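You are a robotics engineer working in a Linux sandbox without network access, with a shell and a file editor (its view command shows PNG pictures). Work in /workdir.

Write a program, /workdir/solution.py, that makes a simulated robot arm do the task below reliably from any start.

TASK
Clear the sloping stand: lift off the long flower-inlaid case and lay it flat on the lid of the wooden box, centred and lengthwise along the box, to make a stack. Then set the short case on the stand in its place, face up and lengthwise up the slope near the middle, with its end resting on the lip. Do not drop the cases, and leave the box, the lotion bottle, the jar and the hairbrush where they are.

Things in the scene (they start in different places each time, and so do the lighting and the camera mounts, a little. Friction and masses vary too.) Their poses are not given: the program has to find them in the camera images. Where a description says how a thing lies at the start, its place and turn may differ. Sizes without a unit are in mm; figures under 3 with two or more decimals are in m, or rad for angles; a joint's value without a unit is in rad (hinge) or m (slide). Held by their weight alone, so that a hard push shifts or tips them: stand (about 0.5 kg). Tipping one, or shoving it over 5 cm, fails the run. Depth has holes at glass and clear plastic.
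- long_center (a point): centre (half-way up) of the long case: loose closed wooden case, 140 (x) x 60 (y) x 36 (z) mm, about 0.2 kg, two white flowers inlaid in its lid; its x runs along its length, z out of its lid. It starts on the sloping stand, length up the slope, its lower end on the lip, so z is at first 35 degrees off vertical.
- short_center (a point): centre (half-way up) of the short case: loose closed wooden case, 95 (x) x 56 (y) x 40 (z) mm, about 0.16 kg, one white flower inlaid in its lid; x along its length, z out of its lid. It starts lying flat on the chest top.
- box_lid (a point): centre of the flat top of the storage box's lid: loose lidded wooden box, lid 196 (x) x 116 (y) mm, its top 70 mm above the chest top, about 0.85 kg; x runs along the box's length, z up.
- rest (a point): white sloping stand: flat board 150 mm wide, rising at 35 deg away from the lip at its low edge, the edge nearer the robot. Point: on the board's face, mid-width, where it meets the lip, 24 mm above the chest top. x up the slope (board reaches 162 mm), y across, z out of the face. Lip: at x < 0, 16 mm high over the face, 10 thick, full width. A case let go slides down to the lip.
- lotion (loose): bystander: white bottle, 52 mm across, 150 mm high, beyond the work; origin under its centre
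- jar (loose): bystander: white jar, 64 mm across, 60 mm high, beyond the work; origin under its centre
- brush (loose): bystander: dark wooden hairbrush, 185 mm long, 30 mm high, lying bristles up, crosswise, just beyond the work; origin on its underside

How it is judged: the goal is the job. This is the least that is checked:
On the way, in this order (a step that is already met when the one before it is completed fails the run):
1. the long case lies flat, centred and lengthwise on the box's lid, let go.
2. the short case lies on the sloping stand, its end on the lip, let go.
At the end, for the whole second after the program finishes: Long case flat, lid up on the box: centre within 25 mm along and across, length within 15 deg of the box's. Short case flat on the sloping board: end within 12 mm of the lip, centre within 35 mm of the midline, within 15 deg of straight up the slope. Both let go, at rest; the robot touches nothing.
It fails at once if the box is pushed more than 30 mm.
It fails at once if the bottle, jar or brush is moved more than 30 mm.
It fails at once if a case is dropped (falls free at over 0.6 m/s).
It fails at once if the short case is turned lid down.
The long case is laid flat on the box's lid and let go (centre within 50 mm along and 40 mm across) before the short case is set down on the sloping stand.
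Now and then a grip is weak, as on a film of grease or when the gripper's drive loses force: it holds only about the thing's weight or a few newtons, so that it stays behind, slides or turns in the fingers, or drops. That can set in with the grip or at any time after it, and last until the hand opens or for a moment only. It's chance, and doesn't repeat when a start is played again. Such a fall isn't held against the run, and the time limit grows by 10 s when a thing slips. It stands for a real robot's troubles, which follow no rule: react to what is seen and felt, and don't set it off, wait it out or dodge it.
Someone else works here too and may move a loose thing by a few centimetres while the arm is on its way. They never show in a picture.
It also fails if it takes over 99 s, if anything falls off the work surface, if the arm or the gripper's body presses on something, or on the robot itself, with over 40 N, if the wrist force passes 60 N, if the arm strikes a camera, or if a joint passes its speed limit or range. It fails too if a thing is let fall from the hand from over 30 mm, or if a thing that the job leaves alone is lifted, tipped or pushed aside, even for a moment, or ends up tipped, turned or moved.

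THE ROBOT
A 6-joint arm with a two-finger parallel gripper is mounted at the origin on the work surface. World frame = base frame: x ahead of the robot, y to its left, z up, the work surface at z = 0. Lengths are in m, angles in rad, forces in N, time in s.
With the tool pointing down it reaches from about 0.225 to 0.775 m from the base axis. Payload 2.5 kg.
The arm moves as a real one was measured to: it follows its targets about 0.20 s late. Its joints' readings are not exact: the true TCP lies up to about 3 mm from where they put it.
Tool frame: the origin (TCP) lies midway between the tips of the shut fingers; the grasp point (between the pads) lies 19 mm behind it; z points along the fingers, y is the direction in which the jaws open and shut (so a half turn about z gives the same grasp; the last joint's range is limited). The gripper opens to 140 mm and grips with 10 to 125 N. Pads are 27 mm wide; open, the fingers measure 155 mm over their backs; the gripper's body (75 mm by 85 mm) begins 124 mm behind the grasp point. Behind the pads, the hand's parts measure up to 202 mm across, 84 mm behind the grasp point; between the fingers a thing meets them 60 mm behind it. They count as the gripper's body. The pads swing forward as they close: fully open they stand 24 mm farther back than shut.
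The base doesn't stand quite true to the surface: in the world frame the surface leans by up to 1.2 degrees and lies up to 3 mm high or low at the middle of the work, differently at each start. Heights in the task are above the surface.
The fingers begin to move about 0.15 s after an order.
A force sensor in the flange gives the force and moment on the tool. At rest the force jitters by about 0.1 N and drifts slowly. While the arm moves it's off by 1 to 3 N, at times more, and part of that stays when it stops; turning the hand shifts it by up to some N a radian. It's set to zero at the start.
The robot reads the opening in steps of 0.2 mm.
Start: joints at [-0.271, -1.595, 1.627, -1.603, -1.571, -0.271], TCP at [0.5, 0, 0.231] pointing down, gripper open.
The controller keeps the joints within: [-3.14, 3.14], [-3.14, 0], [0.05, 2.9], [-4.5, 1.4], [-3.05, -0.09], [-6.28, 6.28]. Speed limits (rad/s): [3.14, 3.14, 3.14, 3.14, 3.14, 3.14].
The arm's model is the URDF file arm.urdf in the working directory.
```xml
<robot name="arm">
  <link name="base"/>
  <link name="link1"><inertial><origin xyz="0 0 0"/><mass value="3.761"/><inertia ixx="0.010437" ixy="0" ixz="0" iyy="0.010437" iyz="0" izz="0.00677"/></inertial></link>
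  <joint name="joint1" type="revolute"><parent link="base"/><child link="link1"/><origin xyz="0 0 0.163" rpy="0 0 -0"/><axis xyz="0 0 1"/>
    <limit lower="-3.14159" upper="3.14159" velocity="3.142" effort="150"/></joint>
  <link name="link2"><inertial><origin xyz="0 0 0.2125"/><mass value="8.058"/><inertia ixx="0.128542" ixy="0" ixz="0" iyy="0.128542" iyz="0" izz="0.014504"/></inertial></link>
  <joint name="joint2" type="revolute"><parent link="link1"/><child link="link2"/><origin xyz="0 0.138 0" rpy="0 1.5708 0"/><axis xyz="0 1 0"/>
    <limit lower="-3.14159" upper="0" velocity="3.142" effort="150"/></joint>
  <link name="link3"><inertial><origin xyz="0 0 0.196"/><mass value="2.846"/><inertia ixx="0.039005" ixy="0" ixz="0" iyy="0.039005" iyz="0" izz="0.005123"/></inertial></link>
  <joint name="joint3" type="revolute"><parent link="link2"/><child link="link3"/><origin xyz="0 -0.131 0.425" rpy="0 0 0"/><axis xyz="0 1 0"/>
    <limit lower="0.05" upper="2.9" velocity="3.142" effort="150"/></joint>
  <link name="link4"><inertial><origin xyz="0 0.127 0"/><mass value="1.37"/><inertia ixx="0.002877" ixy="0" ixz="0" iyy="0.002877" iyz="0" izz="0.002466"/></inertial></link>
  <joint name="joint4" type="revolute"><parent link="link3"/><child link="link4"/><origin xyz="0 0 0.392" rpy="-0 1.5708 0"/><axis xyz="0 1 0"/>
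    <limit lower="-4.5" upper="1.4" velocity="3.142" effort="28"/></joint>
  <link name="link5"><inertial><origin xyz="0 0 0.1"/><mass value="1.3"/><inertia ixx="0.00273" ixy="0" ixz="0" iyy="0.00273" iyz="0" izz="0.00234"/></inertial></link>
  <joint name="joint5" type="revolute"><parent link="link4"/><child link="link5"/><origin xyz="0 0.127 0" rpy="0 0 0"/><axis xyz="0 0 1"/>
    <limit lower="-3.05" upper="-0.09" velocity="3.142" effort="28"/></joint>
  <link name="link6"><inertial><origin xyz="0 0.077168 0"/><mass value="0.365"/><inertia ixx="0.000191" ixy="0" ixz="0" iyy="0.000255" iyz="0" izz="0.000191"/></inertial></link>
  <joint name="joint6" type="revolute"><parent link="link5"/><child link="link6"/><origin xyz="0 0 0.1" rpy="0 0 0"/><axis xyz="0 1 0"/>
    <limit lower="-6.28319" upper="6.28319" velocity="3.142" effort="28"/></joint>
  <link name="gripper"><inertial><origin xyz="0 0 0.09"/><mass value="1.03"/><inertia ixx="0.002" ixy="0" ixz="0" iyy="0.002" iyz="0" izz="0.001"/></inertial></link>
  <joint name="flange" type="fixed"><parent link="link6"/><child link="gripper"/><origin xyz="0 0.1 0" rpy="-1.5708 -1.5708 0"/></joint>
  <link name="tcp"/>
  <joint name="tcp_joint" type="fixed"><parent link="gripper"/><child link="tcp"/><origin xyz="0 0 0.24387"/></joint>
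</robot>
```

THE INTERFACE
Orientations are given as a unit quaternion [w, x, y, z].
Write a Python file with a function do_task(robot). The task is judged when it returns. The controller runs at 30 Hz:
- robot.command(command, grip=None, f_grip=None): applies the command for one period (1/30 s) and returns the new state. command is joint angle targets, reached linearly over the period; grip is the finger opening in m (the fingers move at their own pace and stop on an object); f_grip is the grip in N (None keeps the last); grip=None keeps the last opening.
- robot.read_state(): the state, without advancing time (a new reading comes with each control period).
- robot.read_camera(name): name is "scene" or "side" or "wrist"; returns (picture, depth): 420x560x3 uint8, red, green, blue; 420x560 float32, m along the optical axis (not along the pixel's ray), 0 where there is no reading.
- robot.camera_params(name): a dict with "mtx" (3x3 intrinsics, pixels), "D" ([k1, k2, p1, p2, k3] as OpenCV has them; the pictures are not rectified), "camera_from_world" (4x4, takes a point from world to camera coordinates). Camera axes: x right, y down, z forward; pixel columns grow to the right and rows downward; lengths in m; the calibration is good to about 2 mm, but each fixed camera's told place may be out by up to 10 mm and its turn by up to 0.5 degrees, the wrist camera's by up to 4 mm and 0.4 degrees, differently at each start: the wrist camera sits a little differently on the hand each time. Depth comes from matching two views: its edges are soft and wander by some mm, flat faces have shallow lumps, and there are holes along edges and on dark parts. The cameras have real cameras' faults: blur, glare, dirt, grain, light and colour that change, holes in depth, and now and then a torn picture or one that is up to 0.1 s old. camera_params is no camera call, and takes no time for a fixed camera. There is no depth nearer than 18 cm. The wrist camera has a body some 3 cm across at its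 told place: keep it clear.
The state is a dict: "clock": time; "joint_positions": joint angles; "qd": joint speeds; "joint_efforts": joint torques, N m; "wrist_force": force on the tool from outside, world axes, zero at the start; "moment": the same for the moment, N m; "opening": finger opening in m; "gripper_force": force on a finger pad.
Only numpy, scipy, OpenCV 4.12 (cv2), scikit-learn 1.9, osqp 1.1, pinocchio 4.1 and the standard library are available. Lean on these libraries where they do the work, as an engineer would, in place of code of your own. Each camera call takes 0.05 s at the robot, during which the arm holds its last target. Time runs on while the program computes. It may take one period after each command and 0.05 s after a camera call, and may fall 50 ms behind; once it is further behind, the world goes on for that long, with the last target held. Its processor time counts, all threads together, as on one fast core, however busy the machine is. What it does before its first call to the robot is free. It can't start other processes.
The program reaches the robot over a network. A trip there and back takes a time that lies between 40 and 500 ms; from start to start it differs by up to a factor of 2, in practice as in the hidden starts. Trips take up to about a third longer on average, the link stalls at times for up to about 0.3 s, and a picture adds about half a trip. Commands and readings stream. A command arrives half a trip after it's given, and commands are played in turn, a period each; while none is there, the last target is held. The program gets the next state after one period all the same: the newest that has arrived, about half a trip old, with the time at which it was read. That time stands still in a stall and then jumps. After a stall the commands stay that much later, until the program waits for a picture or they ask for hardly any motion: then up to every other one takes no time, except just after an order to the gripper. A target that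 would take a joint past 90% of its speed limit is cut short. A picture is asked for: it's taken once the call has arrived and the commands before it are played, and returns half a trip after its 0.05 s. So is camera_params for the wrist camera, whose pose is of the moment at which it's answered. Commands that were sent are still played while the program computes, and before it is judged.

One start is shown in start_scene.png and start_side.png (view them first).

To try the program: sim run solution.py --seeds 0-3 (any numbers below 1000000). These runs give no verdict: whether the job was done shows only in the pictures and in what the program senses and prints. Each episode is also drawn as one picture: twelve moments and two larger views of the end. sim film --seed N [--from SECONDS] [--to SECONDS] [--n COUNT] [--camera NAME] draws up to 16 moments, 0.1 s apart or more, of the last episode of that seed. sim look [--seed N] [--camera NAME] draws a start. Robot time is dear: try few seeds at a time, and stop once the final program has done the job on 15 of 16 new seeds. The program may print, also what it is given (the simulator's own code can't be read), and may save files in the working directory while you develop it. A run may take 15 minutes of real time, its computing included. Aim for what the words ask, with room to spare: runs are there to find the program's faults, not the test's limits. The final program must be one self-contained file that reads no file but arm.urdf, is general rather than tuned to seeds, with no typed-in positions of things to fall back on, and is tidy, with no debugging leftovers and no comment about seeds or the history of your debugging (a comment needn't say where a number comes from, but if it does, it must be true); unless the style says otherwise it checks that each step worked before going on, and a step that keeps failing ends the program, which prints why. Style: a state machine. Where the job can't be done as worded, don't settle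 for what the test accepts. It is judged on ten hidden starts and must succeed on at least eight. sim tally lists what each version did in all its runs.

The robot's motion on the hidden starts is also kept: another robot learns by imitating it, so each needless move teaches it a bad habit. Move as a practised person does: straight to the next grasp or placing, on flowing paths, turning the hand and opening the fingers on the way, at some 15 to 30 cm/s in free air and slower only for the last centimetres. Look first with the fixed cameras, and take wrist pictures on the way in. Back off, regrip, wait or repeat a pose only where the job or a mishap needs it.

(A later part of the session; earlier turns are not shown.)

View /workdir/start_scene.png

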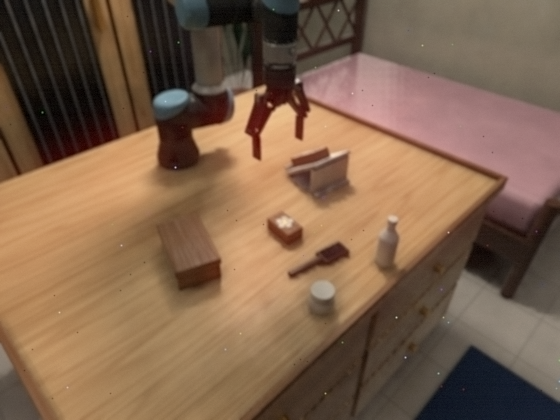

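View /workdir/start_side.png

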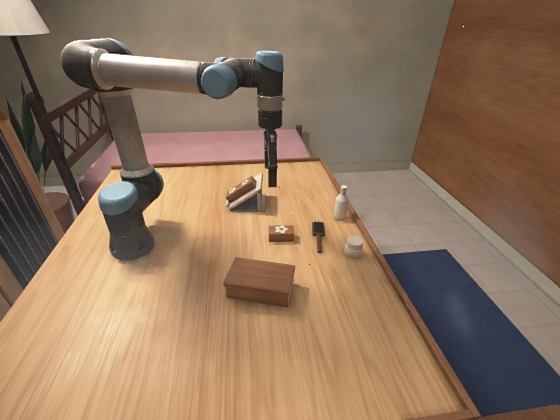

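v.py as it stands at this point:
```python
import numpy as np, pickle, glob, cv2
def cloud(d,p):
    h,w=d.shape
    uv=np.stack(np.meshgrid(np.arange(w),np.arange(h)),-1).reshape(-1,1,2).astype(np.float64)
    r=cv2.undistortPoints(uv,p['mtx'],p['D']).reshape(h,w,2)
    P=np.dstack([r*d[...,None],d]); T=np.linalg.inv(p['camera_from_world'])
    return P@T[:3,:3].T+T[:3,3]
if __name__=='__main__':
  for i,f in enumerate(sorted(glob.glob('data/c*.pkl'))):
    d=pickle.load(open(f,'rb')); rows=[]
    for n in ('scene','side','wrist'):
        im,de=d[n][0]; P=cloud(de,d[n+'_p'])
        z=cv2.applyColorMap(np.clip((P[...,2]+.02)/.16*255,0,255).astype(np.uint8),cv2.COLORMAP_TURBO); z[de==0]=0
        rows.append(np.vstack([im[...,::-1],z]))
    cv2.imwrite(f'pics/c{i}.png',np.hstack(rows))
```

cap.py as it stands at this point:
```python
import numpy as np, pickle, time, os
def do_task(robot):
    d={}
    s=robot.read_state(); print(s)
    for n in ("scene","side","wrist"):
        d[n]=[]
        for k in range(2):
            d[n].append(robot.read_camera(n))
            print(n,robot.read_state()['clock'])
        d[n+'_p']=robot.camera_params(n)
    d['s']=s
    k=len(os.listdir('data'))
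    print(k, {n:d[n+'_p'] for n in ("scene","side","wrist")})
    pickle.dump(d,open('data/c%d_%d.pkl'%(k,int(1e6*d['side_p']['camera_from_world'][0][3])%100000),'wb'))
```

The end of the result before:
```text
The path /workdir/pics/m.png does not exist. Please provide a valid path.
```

```bash
cd /workdir; python3 -c "
import cv2,numpy as np
a=[cv2.resize(cv2.imread(f'pics/look_{s}.png')[130:340,150:430],None,fx=1.7,fy=1.7,interpolation=cv2.INTER_CUBIC) for s in range(2,10)];print(a[0].shape)
cv2.imwrite('pics/m.png',np.vstack([np.hstack(a[:4]),np.hstack(a[4:])]))"
cat > v2.py <<'E'
from v import *
rows=[]
for i,f in enumerate(sorted(glob.glob('data/c*.pkl'))):
    d=pickle.load(open(f,'rb')); r=[]
    for n in ('scene','side','wrist'):
        im,de=d[n][0]; P=cloud(de,d[n+'_p'])[de>0]; C=im[de>0]
        m=(P[:,0]>.2)&(P[:,0]<.85)&(abs(P[:,1])<.42)&(abs(P[:,2])<.2); P=P[m]
        t=P[abs(P[:,2])<.03]
        for k in range(5):
            A=np.c_[t[:,:2]-[.5,0],np.ones(len(t))]; c=np.linalg.lstsq(A,t[:,2],rcond=None)[0]; e=t[:,2]-A@c; t=t[abs(e)<2.5*e.std()]
        print(i,n,c.round(4),e.std().round(4))
        h=P[:,2]-np.c_[P[:,:2]-[.5,0],np.ones(len(P))]@c
        img=np.zeros((390,504,3),np.uint8); col=cv2.applyColorMap(np.clip((h+.02)/.16*255,0,255).astype(np.uint8),cv2.COLORMAP_TURBO)[:,0]
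        for k in np.argsort(h): cv2.circle(img,(int((.42-P[k,1])*600),int((.85-P[k,0])*600)),1,col[k].tolist(),-1)
        r.append(img)
    rows.append(np.hstack(r))
cv2.imwrite('pics/top.png',np.vstack(rows))
E
python3 v2.py
```

View /workdir/pics/m.png

View /workdir/pics/top.png

```text
(357, 476, 3)
0 scene [ 0.0207  0.0028 -0.0064] 0.003
0 side [ 0.0223 -0.0013 -0.0137] 0.0027
0 wrist [ 0.0175  0.0063 -0.0011] 0.0009
1 scene [ 0.0055  0.0241 -0.0002] 0.0029
1 side [0.0137 0.0176 0.0008] 0.0028
1 wrist [0.0031 0.0083 0.0045] 0.0009
2 scene [-0.0074  0.0172  0.0146] 0.0029
2 side [-0.0082  0.0132  0.0006] 0.0027
2 wrist [-0.0023  0.0139  0.0058] 0.0009
3 scene [-0.0149  0.0037 -0.0067] 0.003
3 side [-0.02   -0.0021 -0.0039] 0.0029
3 wrist [-0.0188 -0.0024  0.0034] 0.0009
```

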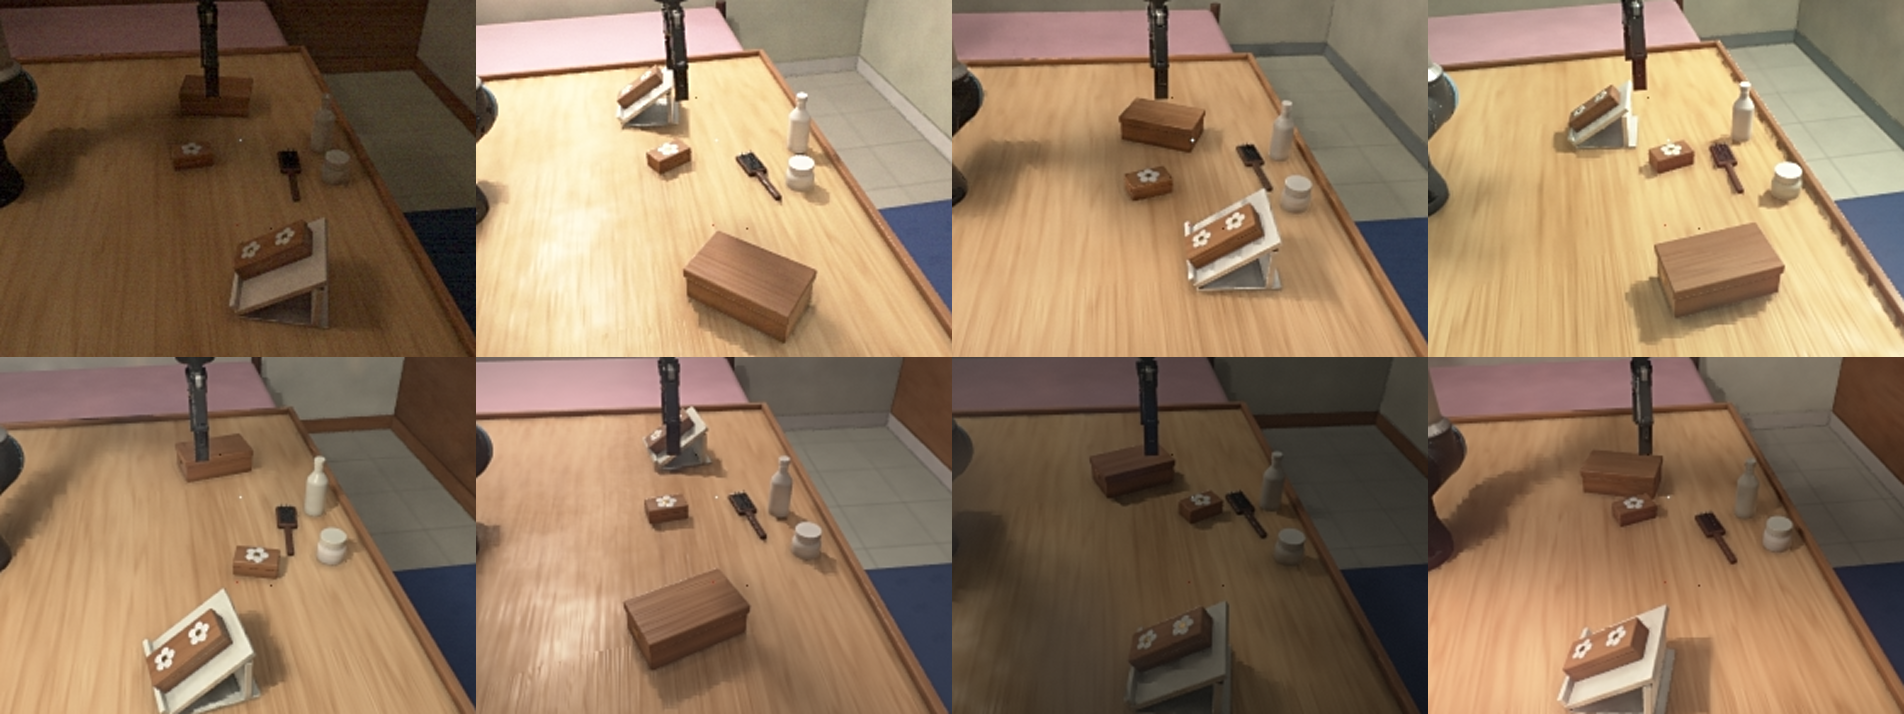

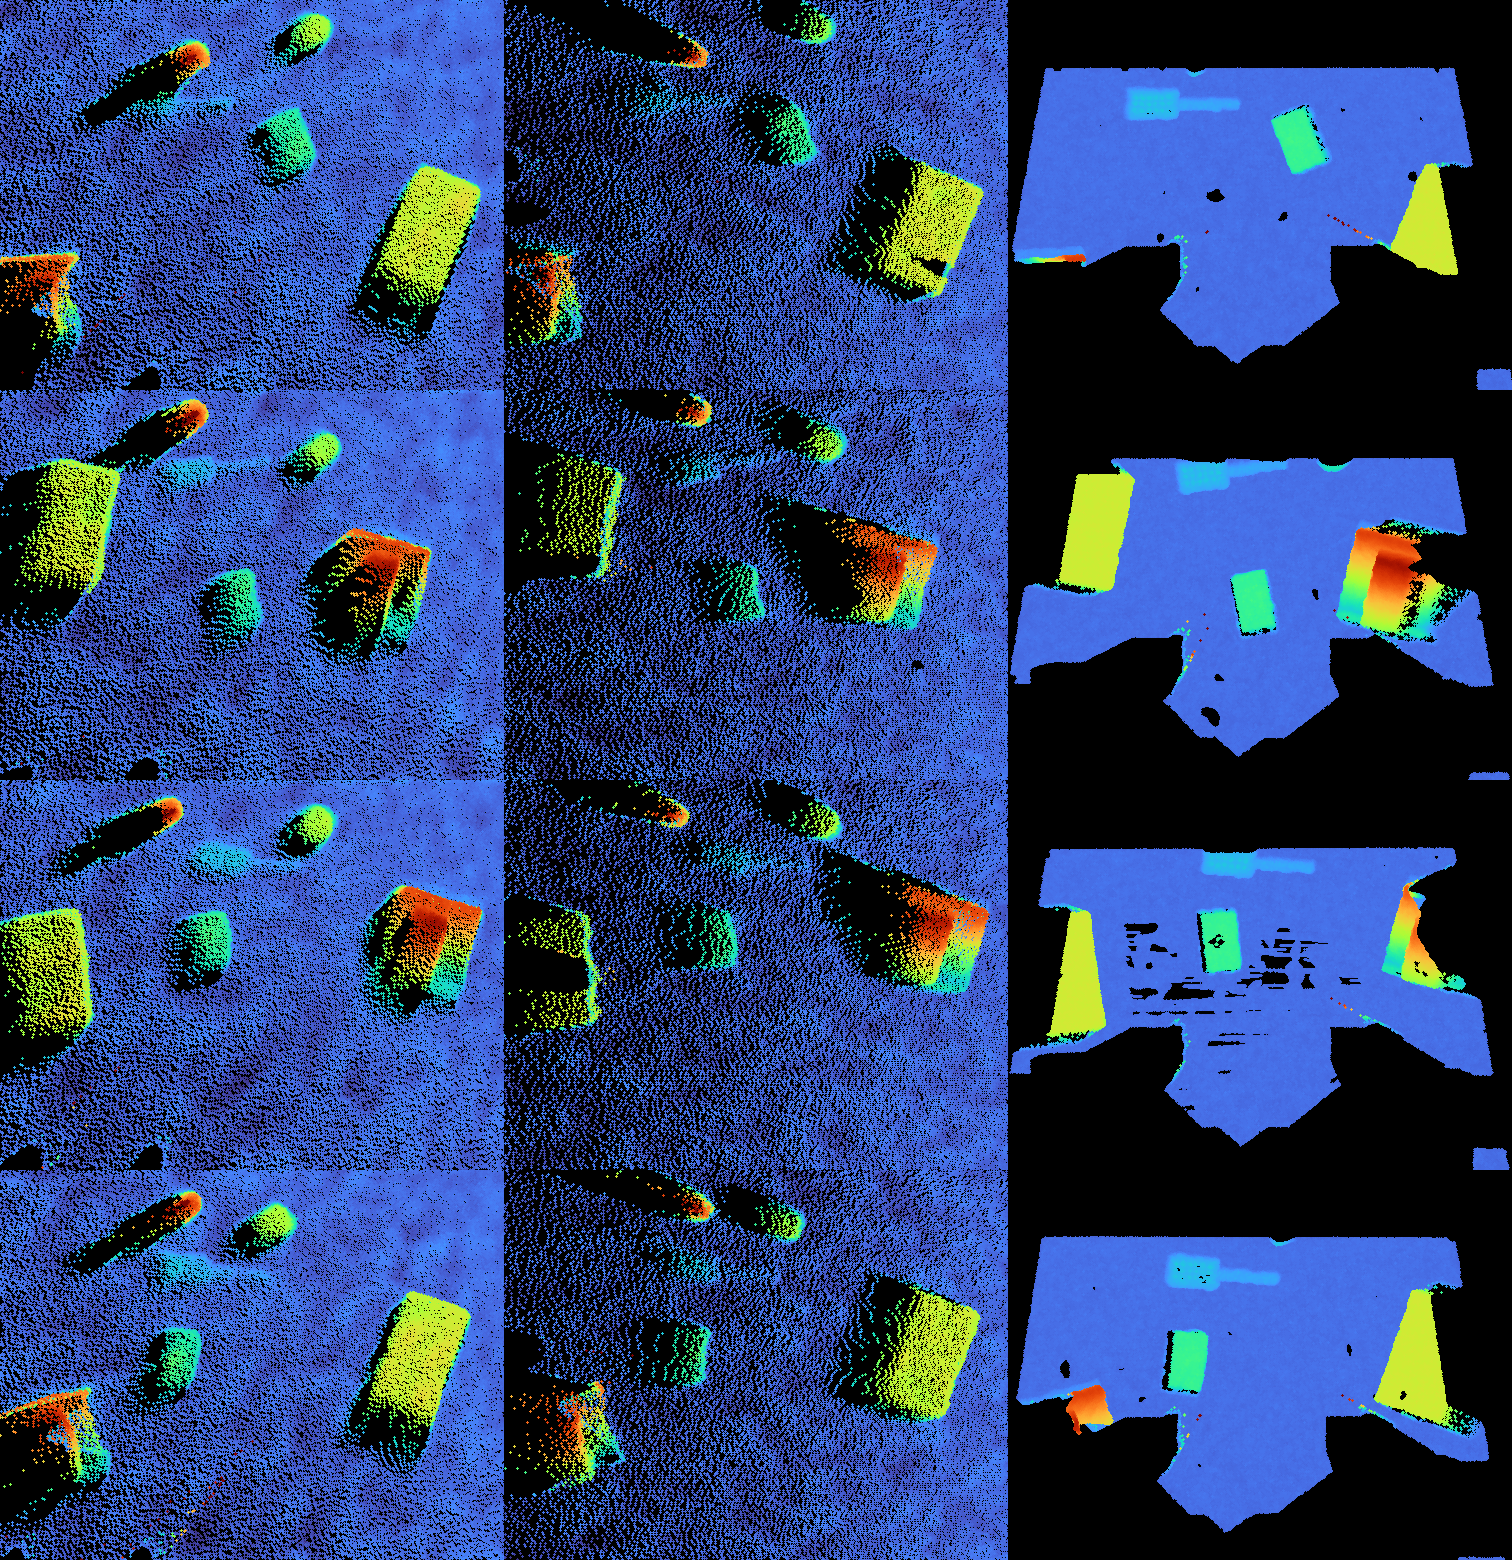

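```bash
cd /workdir; rm pics/look*; for s in $(seq 12 47); do f=$(sim look --seed $s --camera scene | cut -d' ' -f2); cp $f data/look_$s.png; done; cat > v3.py <<'E'
from v import *
d=pickle.load(open(sorted(glob.glob('data/c*.pkl'))[2],'rb')); p=d['scene_p']
X,Y=np.meshgrid(np.linspace(.85,.2,195),np.linspace(.48,-.48,288),indexing='ij')
P=np.dstack([X,Y,X*0+.06]).reshape(-1,3); T=p['camera_from_world']; c=P@T[:3,:3].T+T[:3,3]; uv=(c/c[:,2:])@p['mtx'].T
a=[]
for s in range(12,48):
    im=cv2.imread(f'data/look_{s}.png'); im=np.clip(im*(140/im[150:300,100:400].mean()),0,255).astype(np.uint8)
    o=cv2.remap(im,uv[:,0].reshape(X.shape).astype('f4'),uv[:,1].reshape(X.shape).astype('f4'),1)
    for x in (.3,.4,.5,.6,.7):
        for y in np.arange(-.4,.41,.1): cv2.circle(o,(int((.48-y)*300),int((.85-x)*300)),1,(255,0,0),-1)
    cv2.putText(o,str(s),(2,190),0,.5,(0,0,0)); a.append(o)
cv2.imwrite('pics/m.png',np.vstack([np.hstack(a[i:i+6]) for i in range(0,36,6)]))
E
python3 v3.py
```

View /workdir/pics/m.png

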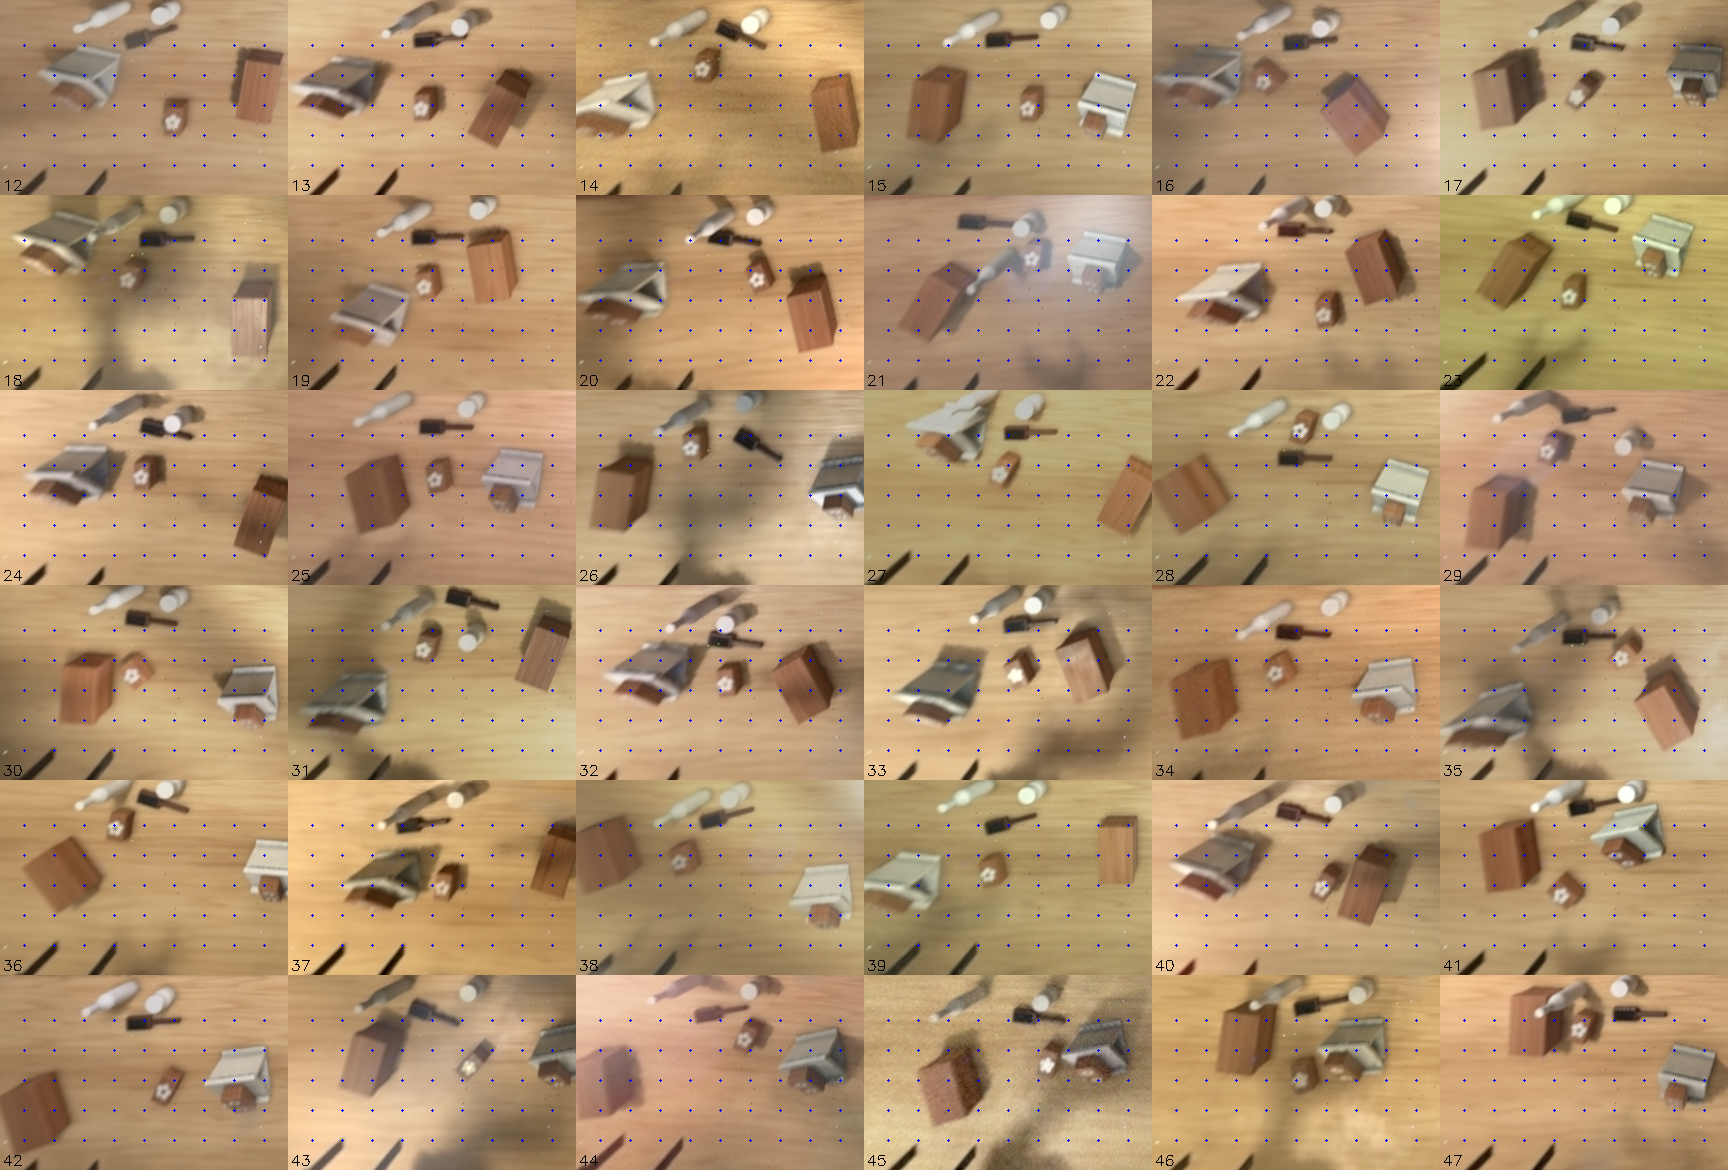

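```bash
cd /workdir; cat > cap.py <<'E'
import numpy as np, pickle
def do_task(robot):
    d={'s':robot.read_state()}
    for n in ("scene","side","wrist"):
        d[n]=[robot.read_camera(n)]
        d[n+'_p']=robot.camera_params(n)
    pickle.dump(d,open('data/last.pkl','wb'))
E
for s in 19 21 27 28 30 36 45 47; do sim run cap.py --seeds $s | head -1; mv data/last.pkl data/cs$s.pkl; done
cat > v2.py <<'E'
from v import *
rows=[]
for i,f in enumerate(sorted(glob.glob('data/cs*.pkl'))):
    d=pickle.load(open(f,'rb'))
    im,de=d['wrist'][0]
    rows.append(np.hstack([cv2.resize(d['side'][0][0][130:340,150:430],(440,330)),cv2.resize(im,(440,330))])[...,::-1])
cv2.imwrite('pics/m.png',np.vstack([np.hstack(rows[i:i+2]) for i in range(0,8,2)]))
E
python3 v2.py
```

View /workdir/pics/m.png

```text
seed 19: ran (2.5 s)
seed 21: ran (2.39 s)
seed 27: ran (2.19 s)
seed 28: ran (2.25 s)
seed 30: ran (2.43 s)
seed 36: ran (2.13 s)
seed 45: ran (2.59 s)
seed 47: ran (2.35 s)
```

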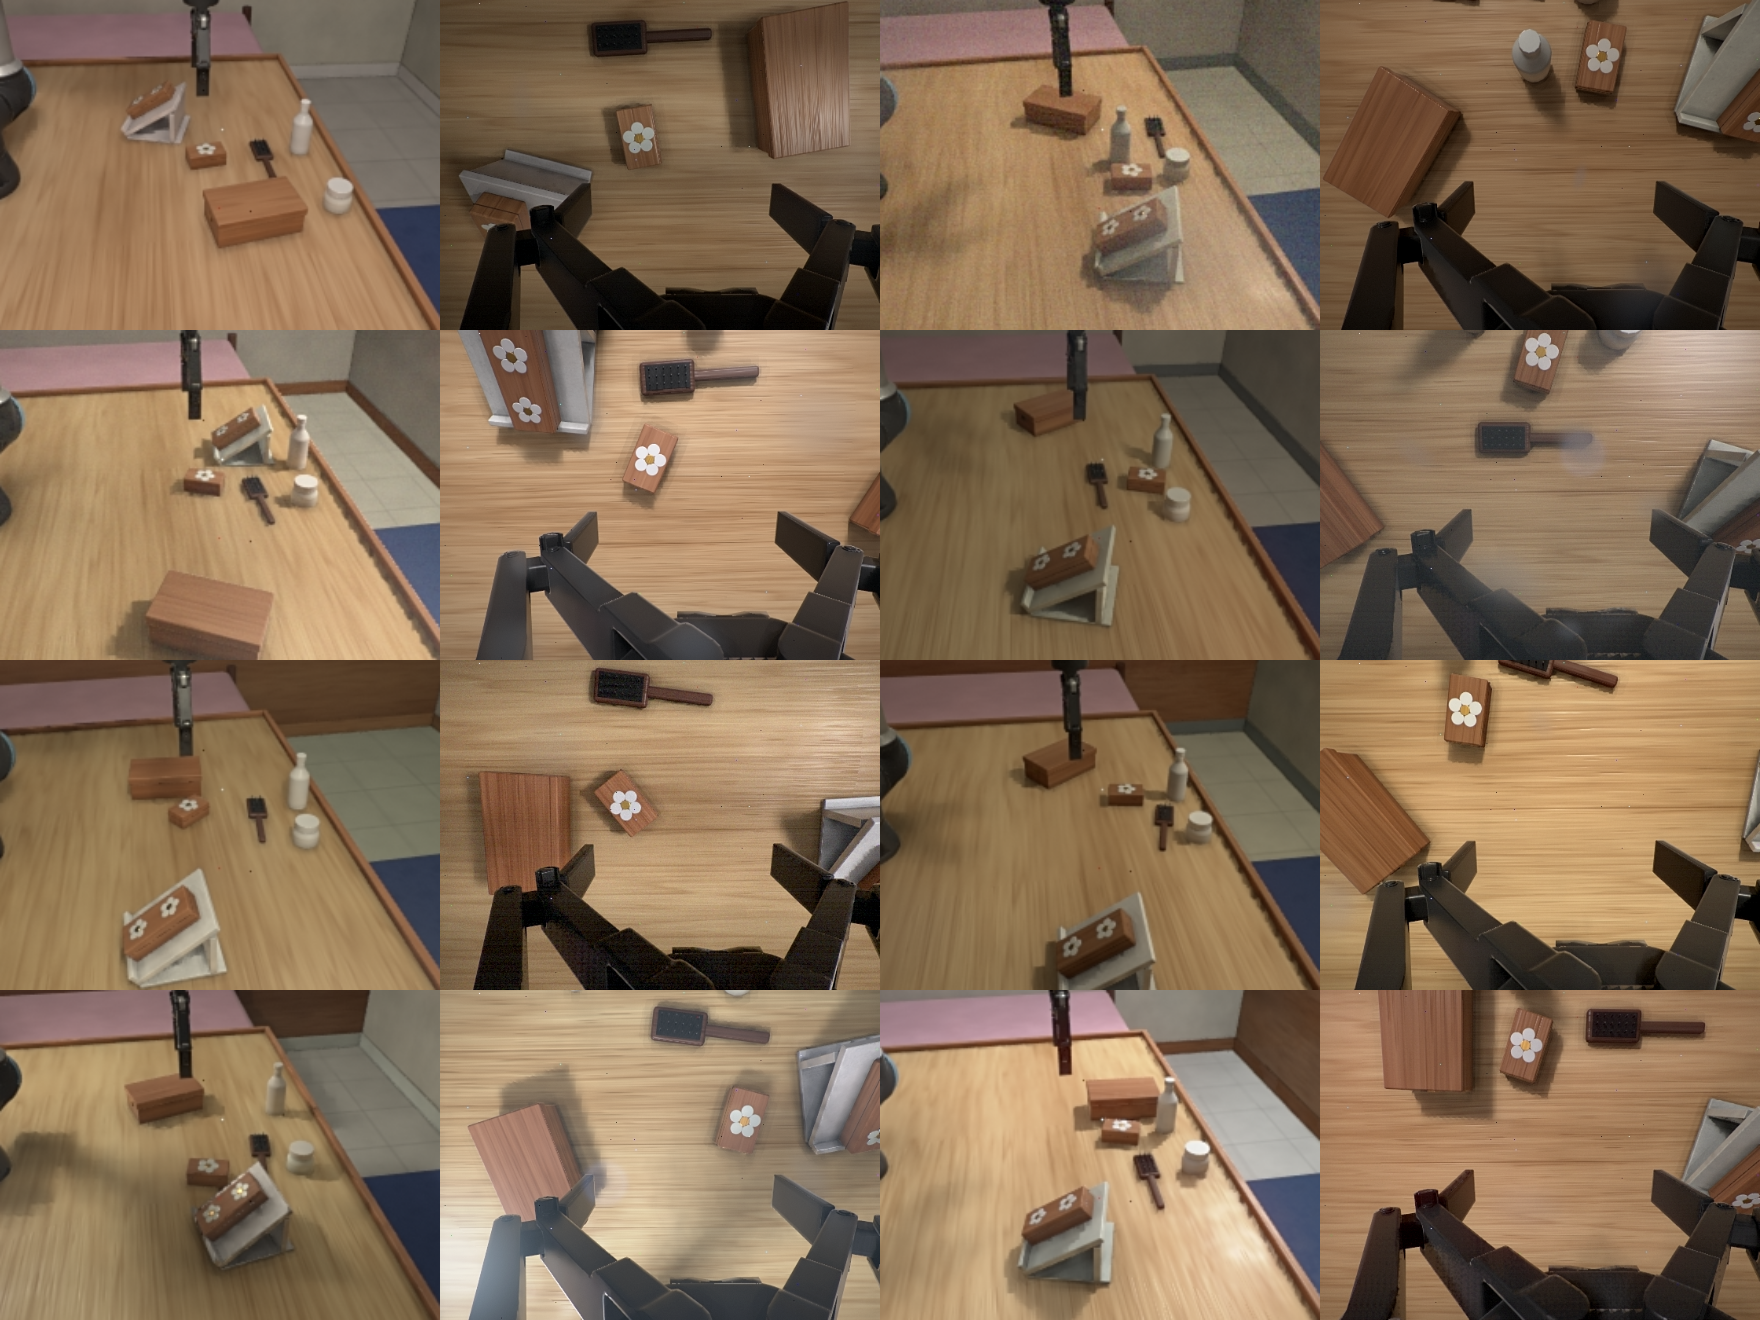

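```bash
cd /workdir; cat > cal.py <<'E'
import numpy as np, pickle, pinocchio as pin
from scipy.spatial.transform import Rotation as Rot
M=pin.buildModelFromUrdf('arm.urdf'); D=M.createData(); F=M.getFrameId('tcp')
def fk(q): pin.framesForwardKinematics(M,D,q); return D.oMf[F].homogeneous.copy()
def ik(T,q):
    q=q.copy()
    for i in range(50):
        e=pin.log6(pin.SE3(np.linalg.inv(fk(q))@T)).vector
        q+=np.clip(np.linalg.solve(pin.computeFrameJacobian(M,D,q,F),e),-.2,.2)
    return q
def do_task(robot):
    log=[]; pics=[]
    q=robot.read_state()['joint_positions']; T0=fk(q); print(T0.round(3))
    def cmd(q,g):
        s=robot.command(q,grip=g); log.append((q,g,s))
    def go(p,e,g,n):
        nonlocal q
        T=np.eye(4); T[:3,:3]=Rot.from_euler('ZY',e,degrees=True).as_matrix()@T0[:3,:3]; T[:3,3]=p
        q1=ik(T,q)
        for t in np.arange(1,n+1)/n: cmd(q+(q1-q)*(10*t**3-15*t**4+6*t**5),g)
        q=q1
    def pic(n):
        im=robot.read_camera(n); s=robot.read_state(); pics.append((n,im,robot.camera_params(n),s))
    go([.40,-.5,.3],[90,0],.14,60)
    for g in (.14,.11,.08,.056):
        for i in range(18): cmd(q,g)
        pic('side')
    go([.45,-.2,.25],[0,-20],.1,45)
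    go([.45,-.2,.18],[-15,-35],.1,30); pic('wrist'); pic('wrist')
    pickle.dump((log,pics),open('data/cal.pkl','wb'))
E
sim run cal.py --seeds 2; cat > v4.py <<'E'
from v import *; from cal import fk
log,pics=pickle.load(open('data/cal.pkl','rb'))
a=[]
for n,(im,de),p,s in pics[:4]:
    T=p['camera_from_world']@fk(s['joint_positions'])
    Y,Z=np.meshgrid(np.linspace(-.12,.12,480),np.linspace(-.28,.02,600))
    c=np.dstack([Y*0,Y,Z]).reshape(-1,3)@T[:3,:3].T+T[:3,3]; uv=(c/c[:,2:])@p['mtx'].T
    o=cv2.remap(im,uv[:,0].reshape(Y.shape).astype('f4'),uv[:,1].reshape(Y.shape).astype('f4'),2); o=(255*(o/255)**.6).astype('u1')
    o[::40,::4]=(255,0,0);o[::4,::40]=(255,0,0); a.append(o[...,::-1]); print(s['opening'])
b=[]
for n,(im,de),p,s in pics[4:]:
    print(s['clock'],s['qd'].round(3),(p['camera_from_world']@fk(s['joint_positions'])).round(4))
    z=cv2.applyColorMap(np.clip((de-.17)/.3*255,0,255).astype(np.uint8),cv2.COLORMAP_TURBO); z[de==0]=0
    b+= [cv2.resize(im[...,::-1],(480,360)),cv2.resize(z,(480,360))]
cv2.imwrite('pics/m.png',np.vstack([np.hstack(a),np.hstack(b)]))
for i,(q,g,s) in enumerate(log):
    if i%3==0: print(i,round(s['clock'],3),fk(q)[:3,3].round(4),fk(s['joint_positions'])[:3,3].round(4),g,round(s['opening'],4),s['wrist_force'].round(2))
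E
python3 v4.py
```

View /workdir/pics/m.png

```text
seed 2: ran (9.95 s)
  peaks (forces smoothed over 0.04 s; joint_speed as a share of its limit): {'wrist_N': 1.07, 'joint_speed': 0.7}
  printed:
    [[ 1.     0.    -0.     0.5  ]
     [ 0.    -1.    -0.     0.   ]
     [-0.     0.    -1.     0.231]
     [ 0.     0.     0.     1.   ]]
seed 2 drawn, picture: /workdir/pics/film_13_2.png
1 run
0.14007999999999998
0.11000399999999999
0.079928
0.056032
8.1 [-0.027 -0.049  0.132 -0.162  0.036  0.07 ] [[-0.0051  1.     -0.0022  0.0201]
 [-0.98   -0.0054 -0.1987  0.0199]
 [-0.1987  0.0011  0.9801  0.2327]
 [ 0.      0.      0.      1.    ]]
8.4583 [-0.    -0.001  0.004 -0.005  0.001  0.002] [[-4.000e-04  1.000e+00  2.000e-04  1.990e-02]
 [-9.788e-01 -3.000e-04 -2.048e-01  2.060e-02]
 [-2.048e-01 -2.000e-04  9.788e-01  2.337e-01]
 [ 0.000e+00  0.000e+00  0.000e+00  1.000e+00]]
0 0.0 [ 0.5    -0.      0.2312] [0.5    0.     0.2312] 0.14 0.1401 [0. 0. 0.]
3 0.075 [ 0.5004 -0.0012  0.2314] [0.5    0.     0.2312] 0.14 0.1401 [-0.15 -0.09 -0.01]
6 0.175 [ 0.502  -0.0061  0.2325] [ 0.5    -0.      0.2312] 0.14 0.1401 [-0.05 -0.13  0.09]
9 0.275 [ 0.5051 -0.0165  0.2346] [ 5.001e-01 -3.000e-04  2.312e-01] 0.14 0.1401 [-0.25  0.08  0.  ]
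12 0.375 [ 0.5098 -0.0335  0.238 ] [ 0.5006 -0.002   0.2316] 0.14 0.1401 [-0.22  0.69 -0.72]
15 0.475 [ 0.5152 -0.0578  0.2426] [ 0.5022 -0.0069  0.2327] 0.14 0.1401 [ 0.07  1.53 -0.48]
18 0.575 [ 0.5204 -0.0893  0.2483] [ 0.5052 -0.0167  0.2347] 0.14 0.1401 [-0.15  1.8   0.2 ]
21 0.667 [ 0.524  -0.1275  0.2547] [ 0.5091 -0.031   0.2376] 0.14 0.1401 [ 0.11  2.41 -0.48]
24 0.775 [ 0.5245 -0.1712  0.2616] [ 0.5147 -0.0553  0.2423] 0.14 0.1401 [-0.01  0.87  0.32]
27 0.875 [ 0.5208 -0.2187  0.2684] [ 0.5199 -0.0849  0.2476] 0.14 0.1401 [1.76 1.25 0.35]
30 0.967 [ 0.5124 -0.2676  0.2749] [ 0.5234 -0.1178  0.2533] 0.14 0.1401 [-0.01  1.73  1.64]
33 1.075 [ 0.4996 -0.3157  0.2809] [ 0.5247 -0.1628  0.2604] 0.14 0.1401 [0.57 0.8  0.36]
36 1.167 [ 0.4831 -0.3606  0.2861] [ 0.5224 -0.2045  0.2665] 0.14 0.1401 [0.24 0.94 0.21]
39 1.275 [ 0.4647 -0.4004  0.2904] [ 0.5149 -0.2561  0.2734] 0.14 0.1401 [-0.07 -0.12  1.08]
42 1.367 [ 0.4461 -0.4338  0.2938] [ 0.5045 -0.2996  0.2789] 0.14 0.1401 [ 0.16  0.6  -1.78]
45 1.475 [ 0.4294 -0.4601  0.2963] [ 0.4881 -0.3483  0.2846] 0.14 0.1401 [ 1.09  1.36 -1.75]
48 1.575 [ 0.4161 -0.4791  0.2981] [ 0.4706 -0.3885  0.289 ] 0.14 0.1401 [-0.32  2.08  0.35]
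51 1.667 [ 0.4068 -0.4913  0.2992] [ 0.454  -0.4203  0.2923] 0.14 0.1401 [-1.17  1.5  -0.63]
54 1.775 [ 0.4018 -0.4977  0.2998] [ 0.4358 -0.4506  0.2953] 0.14 0.1401 [-0.58  0.8  -0.08]
57 1.875 [ 0.4001 -0.4998  0.3   ] [ 0.4218 -0.4712  0.2972] 0.14 0.1401 [-0.82  0.69  0.76]
60 1.967 [ 0.4 -0.5  0.3] [ 0.4122 -0.4843  0.2985] 0.14 0.1401 [-0.7   1.84  0.26]
63 2.075 [ 0.4 -0.5  0.3] [ 0.4052 -0.4935  0.2993] 0.14 0.1401 [-0.58  1.59 -0.56]
66 2.175 [ 0.4 -0.5  0.3] [ 0.402  -0.4974  0.2997] 0.14 0.1401 [-0.46  2.12  0.08]
69 2.275 [ 0.4 -0.5  0.3] [ 0.4008 -0.4991  0.2999] 0.14 0.1401 [-0.53  2.12  0.04]
72 2.375 [ 0.4 -0.5  0.3] [ 0.4003 -0.4997  0.2999] 0.14 0.1401 [-0.55  2.28 -0.04]
75 2.475 [ 0.4 -0.5  0.3] [ 0.4001 -0.4999  0.3   ] 0.14 0.1401 [-0.43  2.06 -0.05]
78 2.833 [ 0.4 -0.5  0.3] [ 0.4 -0.5  0.3] 0.11 0.1401 [-0.32  2.28 -0.11]
81 2.925 [ 0.4 -0.5  0.3] [ 0.4 -0.5  0.3] 0.11 0.1401 [-0.4   2.31 -0.14]
84 3.033 [ 0.4 -0.5  0.3] [ 0.4 -0.5  0.3] 0.11 0.1401 [-0.39  2.15 -0.15]
87 3.133 [ 0.4 -0.5  0.3] [ 0.4 -0.5  0.3] 0.11 0.1261 [-0.3   2.19 -0.48]
90 3.233 [ 0.4 -0.5  0.3] [ 0.4 -0.5  0.3] 0.11 0.11 [-0.33  2.02 -0.07]
93 3.333 [ 0.4 -0.5  0.3] [ 0.4 -0.5  0.3] 0.11 0.11 [-0.33  2.31  0.01]
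96 3.683 [ 0.4 -0.5  0.3] [ 0.4 -0.5  0.3] 0.08 0.11 [-0.33  2.    0.04]
99 3.775 [ 0.4 -0.5  0.3] [ 0.4 -0.5  0.3] 0.08 0.11 [-0.28  2.2  -0.05]
102 3.883 [ 0.4 -0.5  0.3] [ 0.4 -0.5  0.3] 0.08 0.11 [-0.29  2.14  0.02]
105 3.983 [ 0.4 -0.5  0.3] [ 0.4 -0.5  0.3] 0.08 0.0981 [-0.23  2.12 -0.24]
108 4.083 [ 0.4 -0.5  0.3] [ 0.4 -0.5  0.3] 0.08 0.0801 [-0.17  2.05 -0.1 ]
111 4.183 [ 0.4 -0.5  0.3] [ 0.4 -0.5  0.3] 0.08 0.0799 [-0.15  2.16  0.1 ]
114 4.525 [ 0.4 -0.5  0.3] [ 0.4 -0.5  0.3] 0.056 0.0799 [-0.02  2.12 -0.09]
117 4.625 [ 0.4 -0.5  0.3] [ 0.4 -0.5  0.3] 0.056 0.0799 [-0.08  2.16 -0.12]
120 4.717 [ 0.4 -0.5  0.3] [ 0.4 -0.5  0.3] 0.056 0.0799 [-0.09  2.11  0.  ]
123 4.808 [ 0.4 -0.5  0.3] [ 0.4 -0.5  0.3] 0.056 0.07 [-0.15  2.31 -0.38]
126 4.925 [ 0.4 -0.5  0.3] [ 0.4 -0.5  0.3] 0.056 0.056 [-0.17  2.05  0.1 ]
129 5.008 [ 0.4 -0.5  0.3] [ 0.4 -0.5  0.3] 0.056 0.056 [-0.06  1.98 -0.  ]
132 5.375 [ 0.4 -0.5  0.3] [ 0.4 -0.5  0.3] 0.1 0.056 [-0.05  2.29  0.02]
135 5.475 [ 0.4007 -0.4984  0.3001] [ 0.4    -0.5     0.3001] 0.1 0.056 [0.04 2.09 0.08]
138 5.583 [ 0.4034 -0.4921  0.3004] [ 0.4 -0.5  0.3] 0.1 0.056 [-0.31  2.21  0.28]
141 5.683 [ 0.4086 -0.4792  0.3009] [ 0.4002 -0.4995  0.3   ] 0.1 0.068 [-0.15  1.56  0.09]
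144 5.775 [ 0.4161 -0.4589  0.301 ] [ 0.401  -0.4977  0.3   ] 0.1 0.0908 [-0.6   0.86  0.6 ]
147 5.875 [ 0.4247 -0.4316  0.3002] [ 0.4035 -0.4918  0.3003] 0.1 0.0999 [-0.61 -0.21  0.16]
150 5.975 [ 0.4334 -0.3984  0.2976] [ 0.4082 -0.4804  0.3006] 0.1 0.0999 [-1.13  0.77 -0.3 ]
153 6.083 [ 0.4408 -0.3614  0.2928] [ 0.4156 -0.4605  0.3008] 0.1 0.0999 [-1.47  0.05  0.42]
156 6.167 [ 0.4462 -0.3233  0.2859] [ 0.4223 -0.4399  0.3004] 0.1 0.0999 [-0.43  0.2   0.73]
159 6.283 [ 0.4494 -0.2871  0.2775] [ 0.4321 -0.4042  0.298 ] 0.1 0.0999 [-0.22 -0.17  0.26]
162 6.383 [ 0.4507 -0.2554  0.2687] [ 0.4395 -0.3693  0.294 ] 0.1 0.0999 [-0.21  1.36 -0.59]
165 6.483 [ 0.4509 -0.2304  0.2608] [ 0.4449 -0.3342  0.2882] 0.1 0.0999 [0.85 1.62 1.53]
168 6.583 [ 0.4505 -0.2131  0.2548] [ 0.4485 -0.2995  0.2807] 0.1 0.0999 [ 0.99 -0.03 -0.18]
171 6.683 [ 0.4502 -0.2036  0.2513] [ 0.4504 -0.2679  0.2725] 0.1 0.0999 [-0.28  1.01 -1.03]
174 6.775 [ 0.45   -0.2003  0.2501] [ 0.4509 -0.2437  0.2653] 0.1 0.0999 [ 0.25  1.5  -0.11]
177 6.875 [ 0.45 -0.2   0.25] [ 0.4507 -0.2238  0.2587] 0.1 0.0999 [0.21 0.18 1.69]
180 6.983 [ 0.4503 -0.2003  0.2485] [ 0.4504 -0.2103  0.2539] 0.1 0.0999 [ 0.03 -0.09  0.72]
183 7.075 [ 0.4511 -0.2014  0.2434] [ 0.4501 -0.2045  0.2518] 0.1 0.0999 [-0.17 -0.02  0.  ]
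186 7.175 [ 0.4522 -0.2029  0.2341] [ 0.4501 -0.2017  0.2505] 0.1 0.0999 [-0.06 -0.11  0.79]
189 7.283 [ 0.4531 -0.2042  0.2219] [ 0.4505 -0.2012  0.2483] 0.1 0.0999 [-0.4  -0.7   1.74]
192 7.375 [ 0.4532 -0.2045  0.2088] [ 0.4512 -0.2017  0.2441] 0.1 0.0999 [-0.31 -0.05  1.82]
195 7.483 [ 0.4524 -0.2036  0.1969] [ 0.4523 -0.203   0.2355] 0.1 0.0999 [-0.02 -0.51  1.34]
198 7.583 [ 0.4513 -0.202   0.1877] [ 0.4531 -0.2042  0.2246] 0.1 0.0999 [ 0.29 -0.73  2.03]
201 7.683 [ 0.4504 -0.2006  0.1822] [ 0.4533 -0.2046  0.2126] 0.1 0.0999 [-0.36 -1.25  1.37]
204 7.783 [ 0.45   -0.2001  0.1802] [ 0.4527 -0.204   0.2011] 0.1 0.0999 [-1.64 -0.31  0.12]
```

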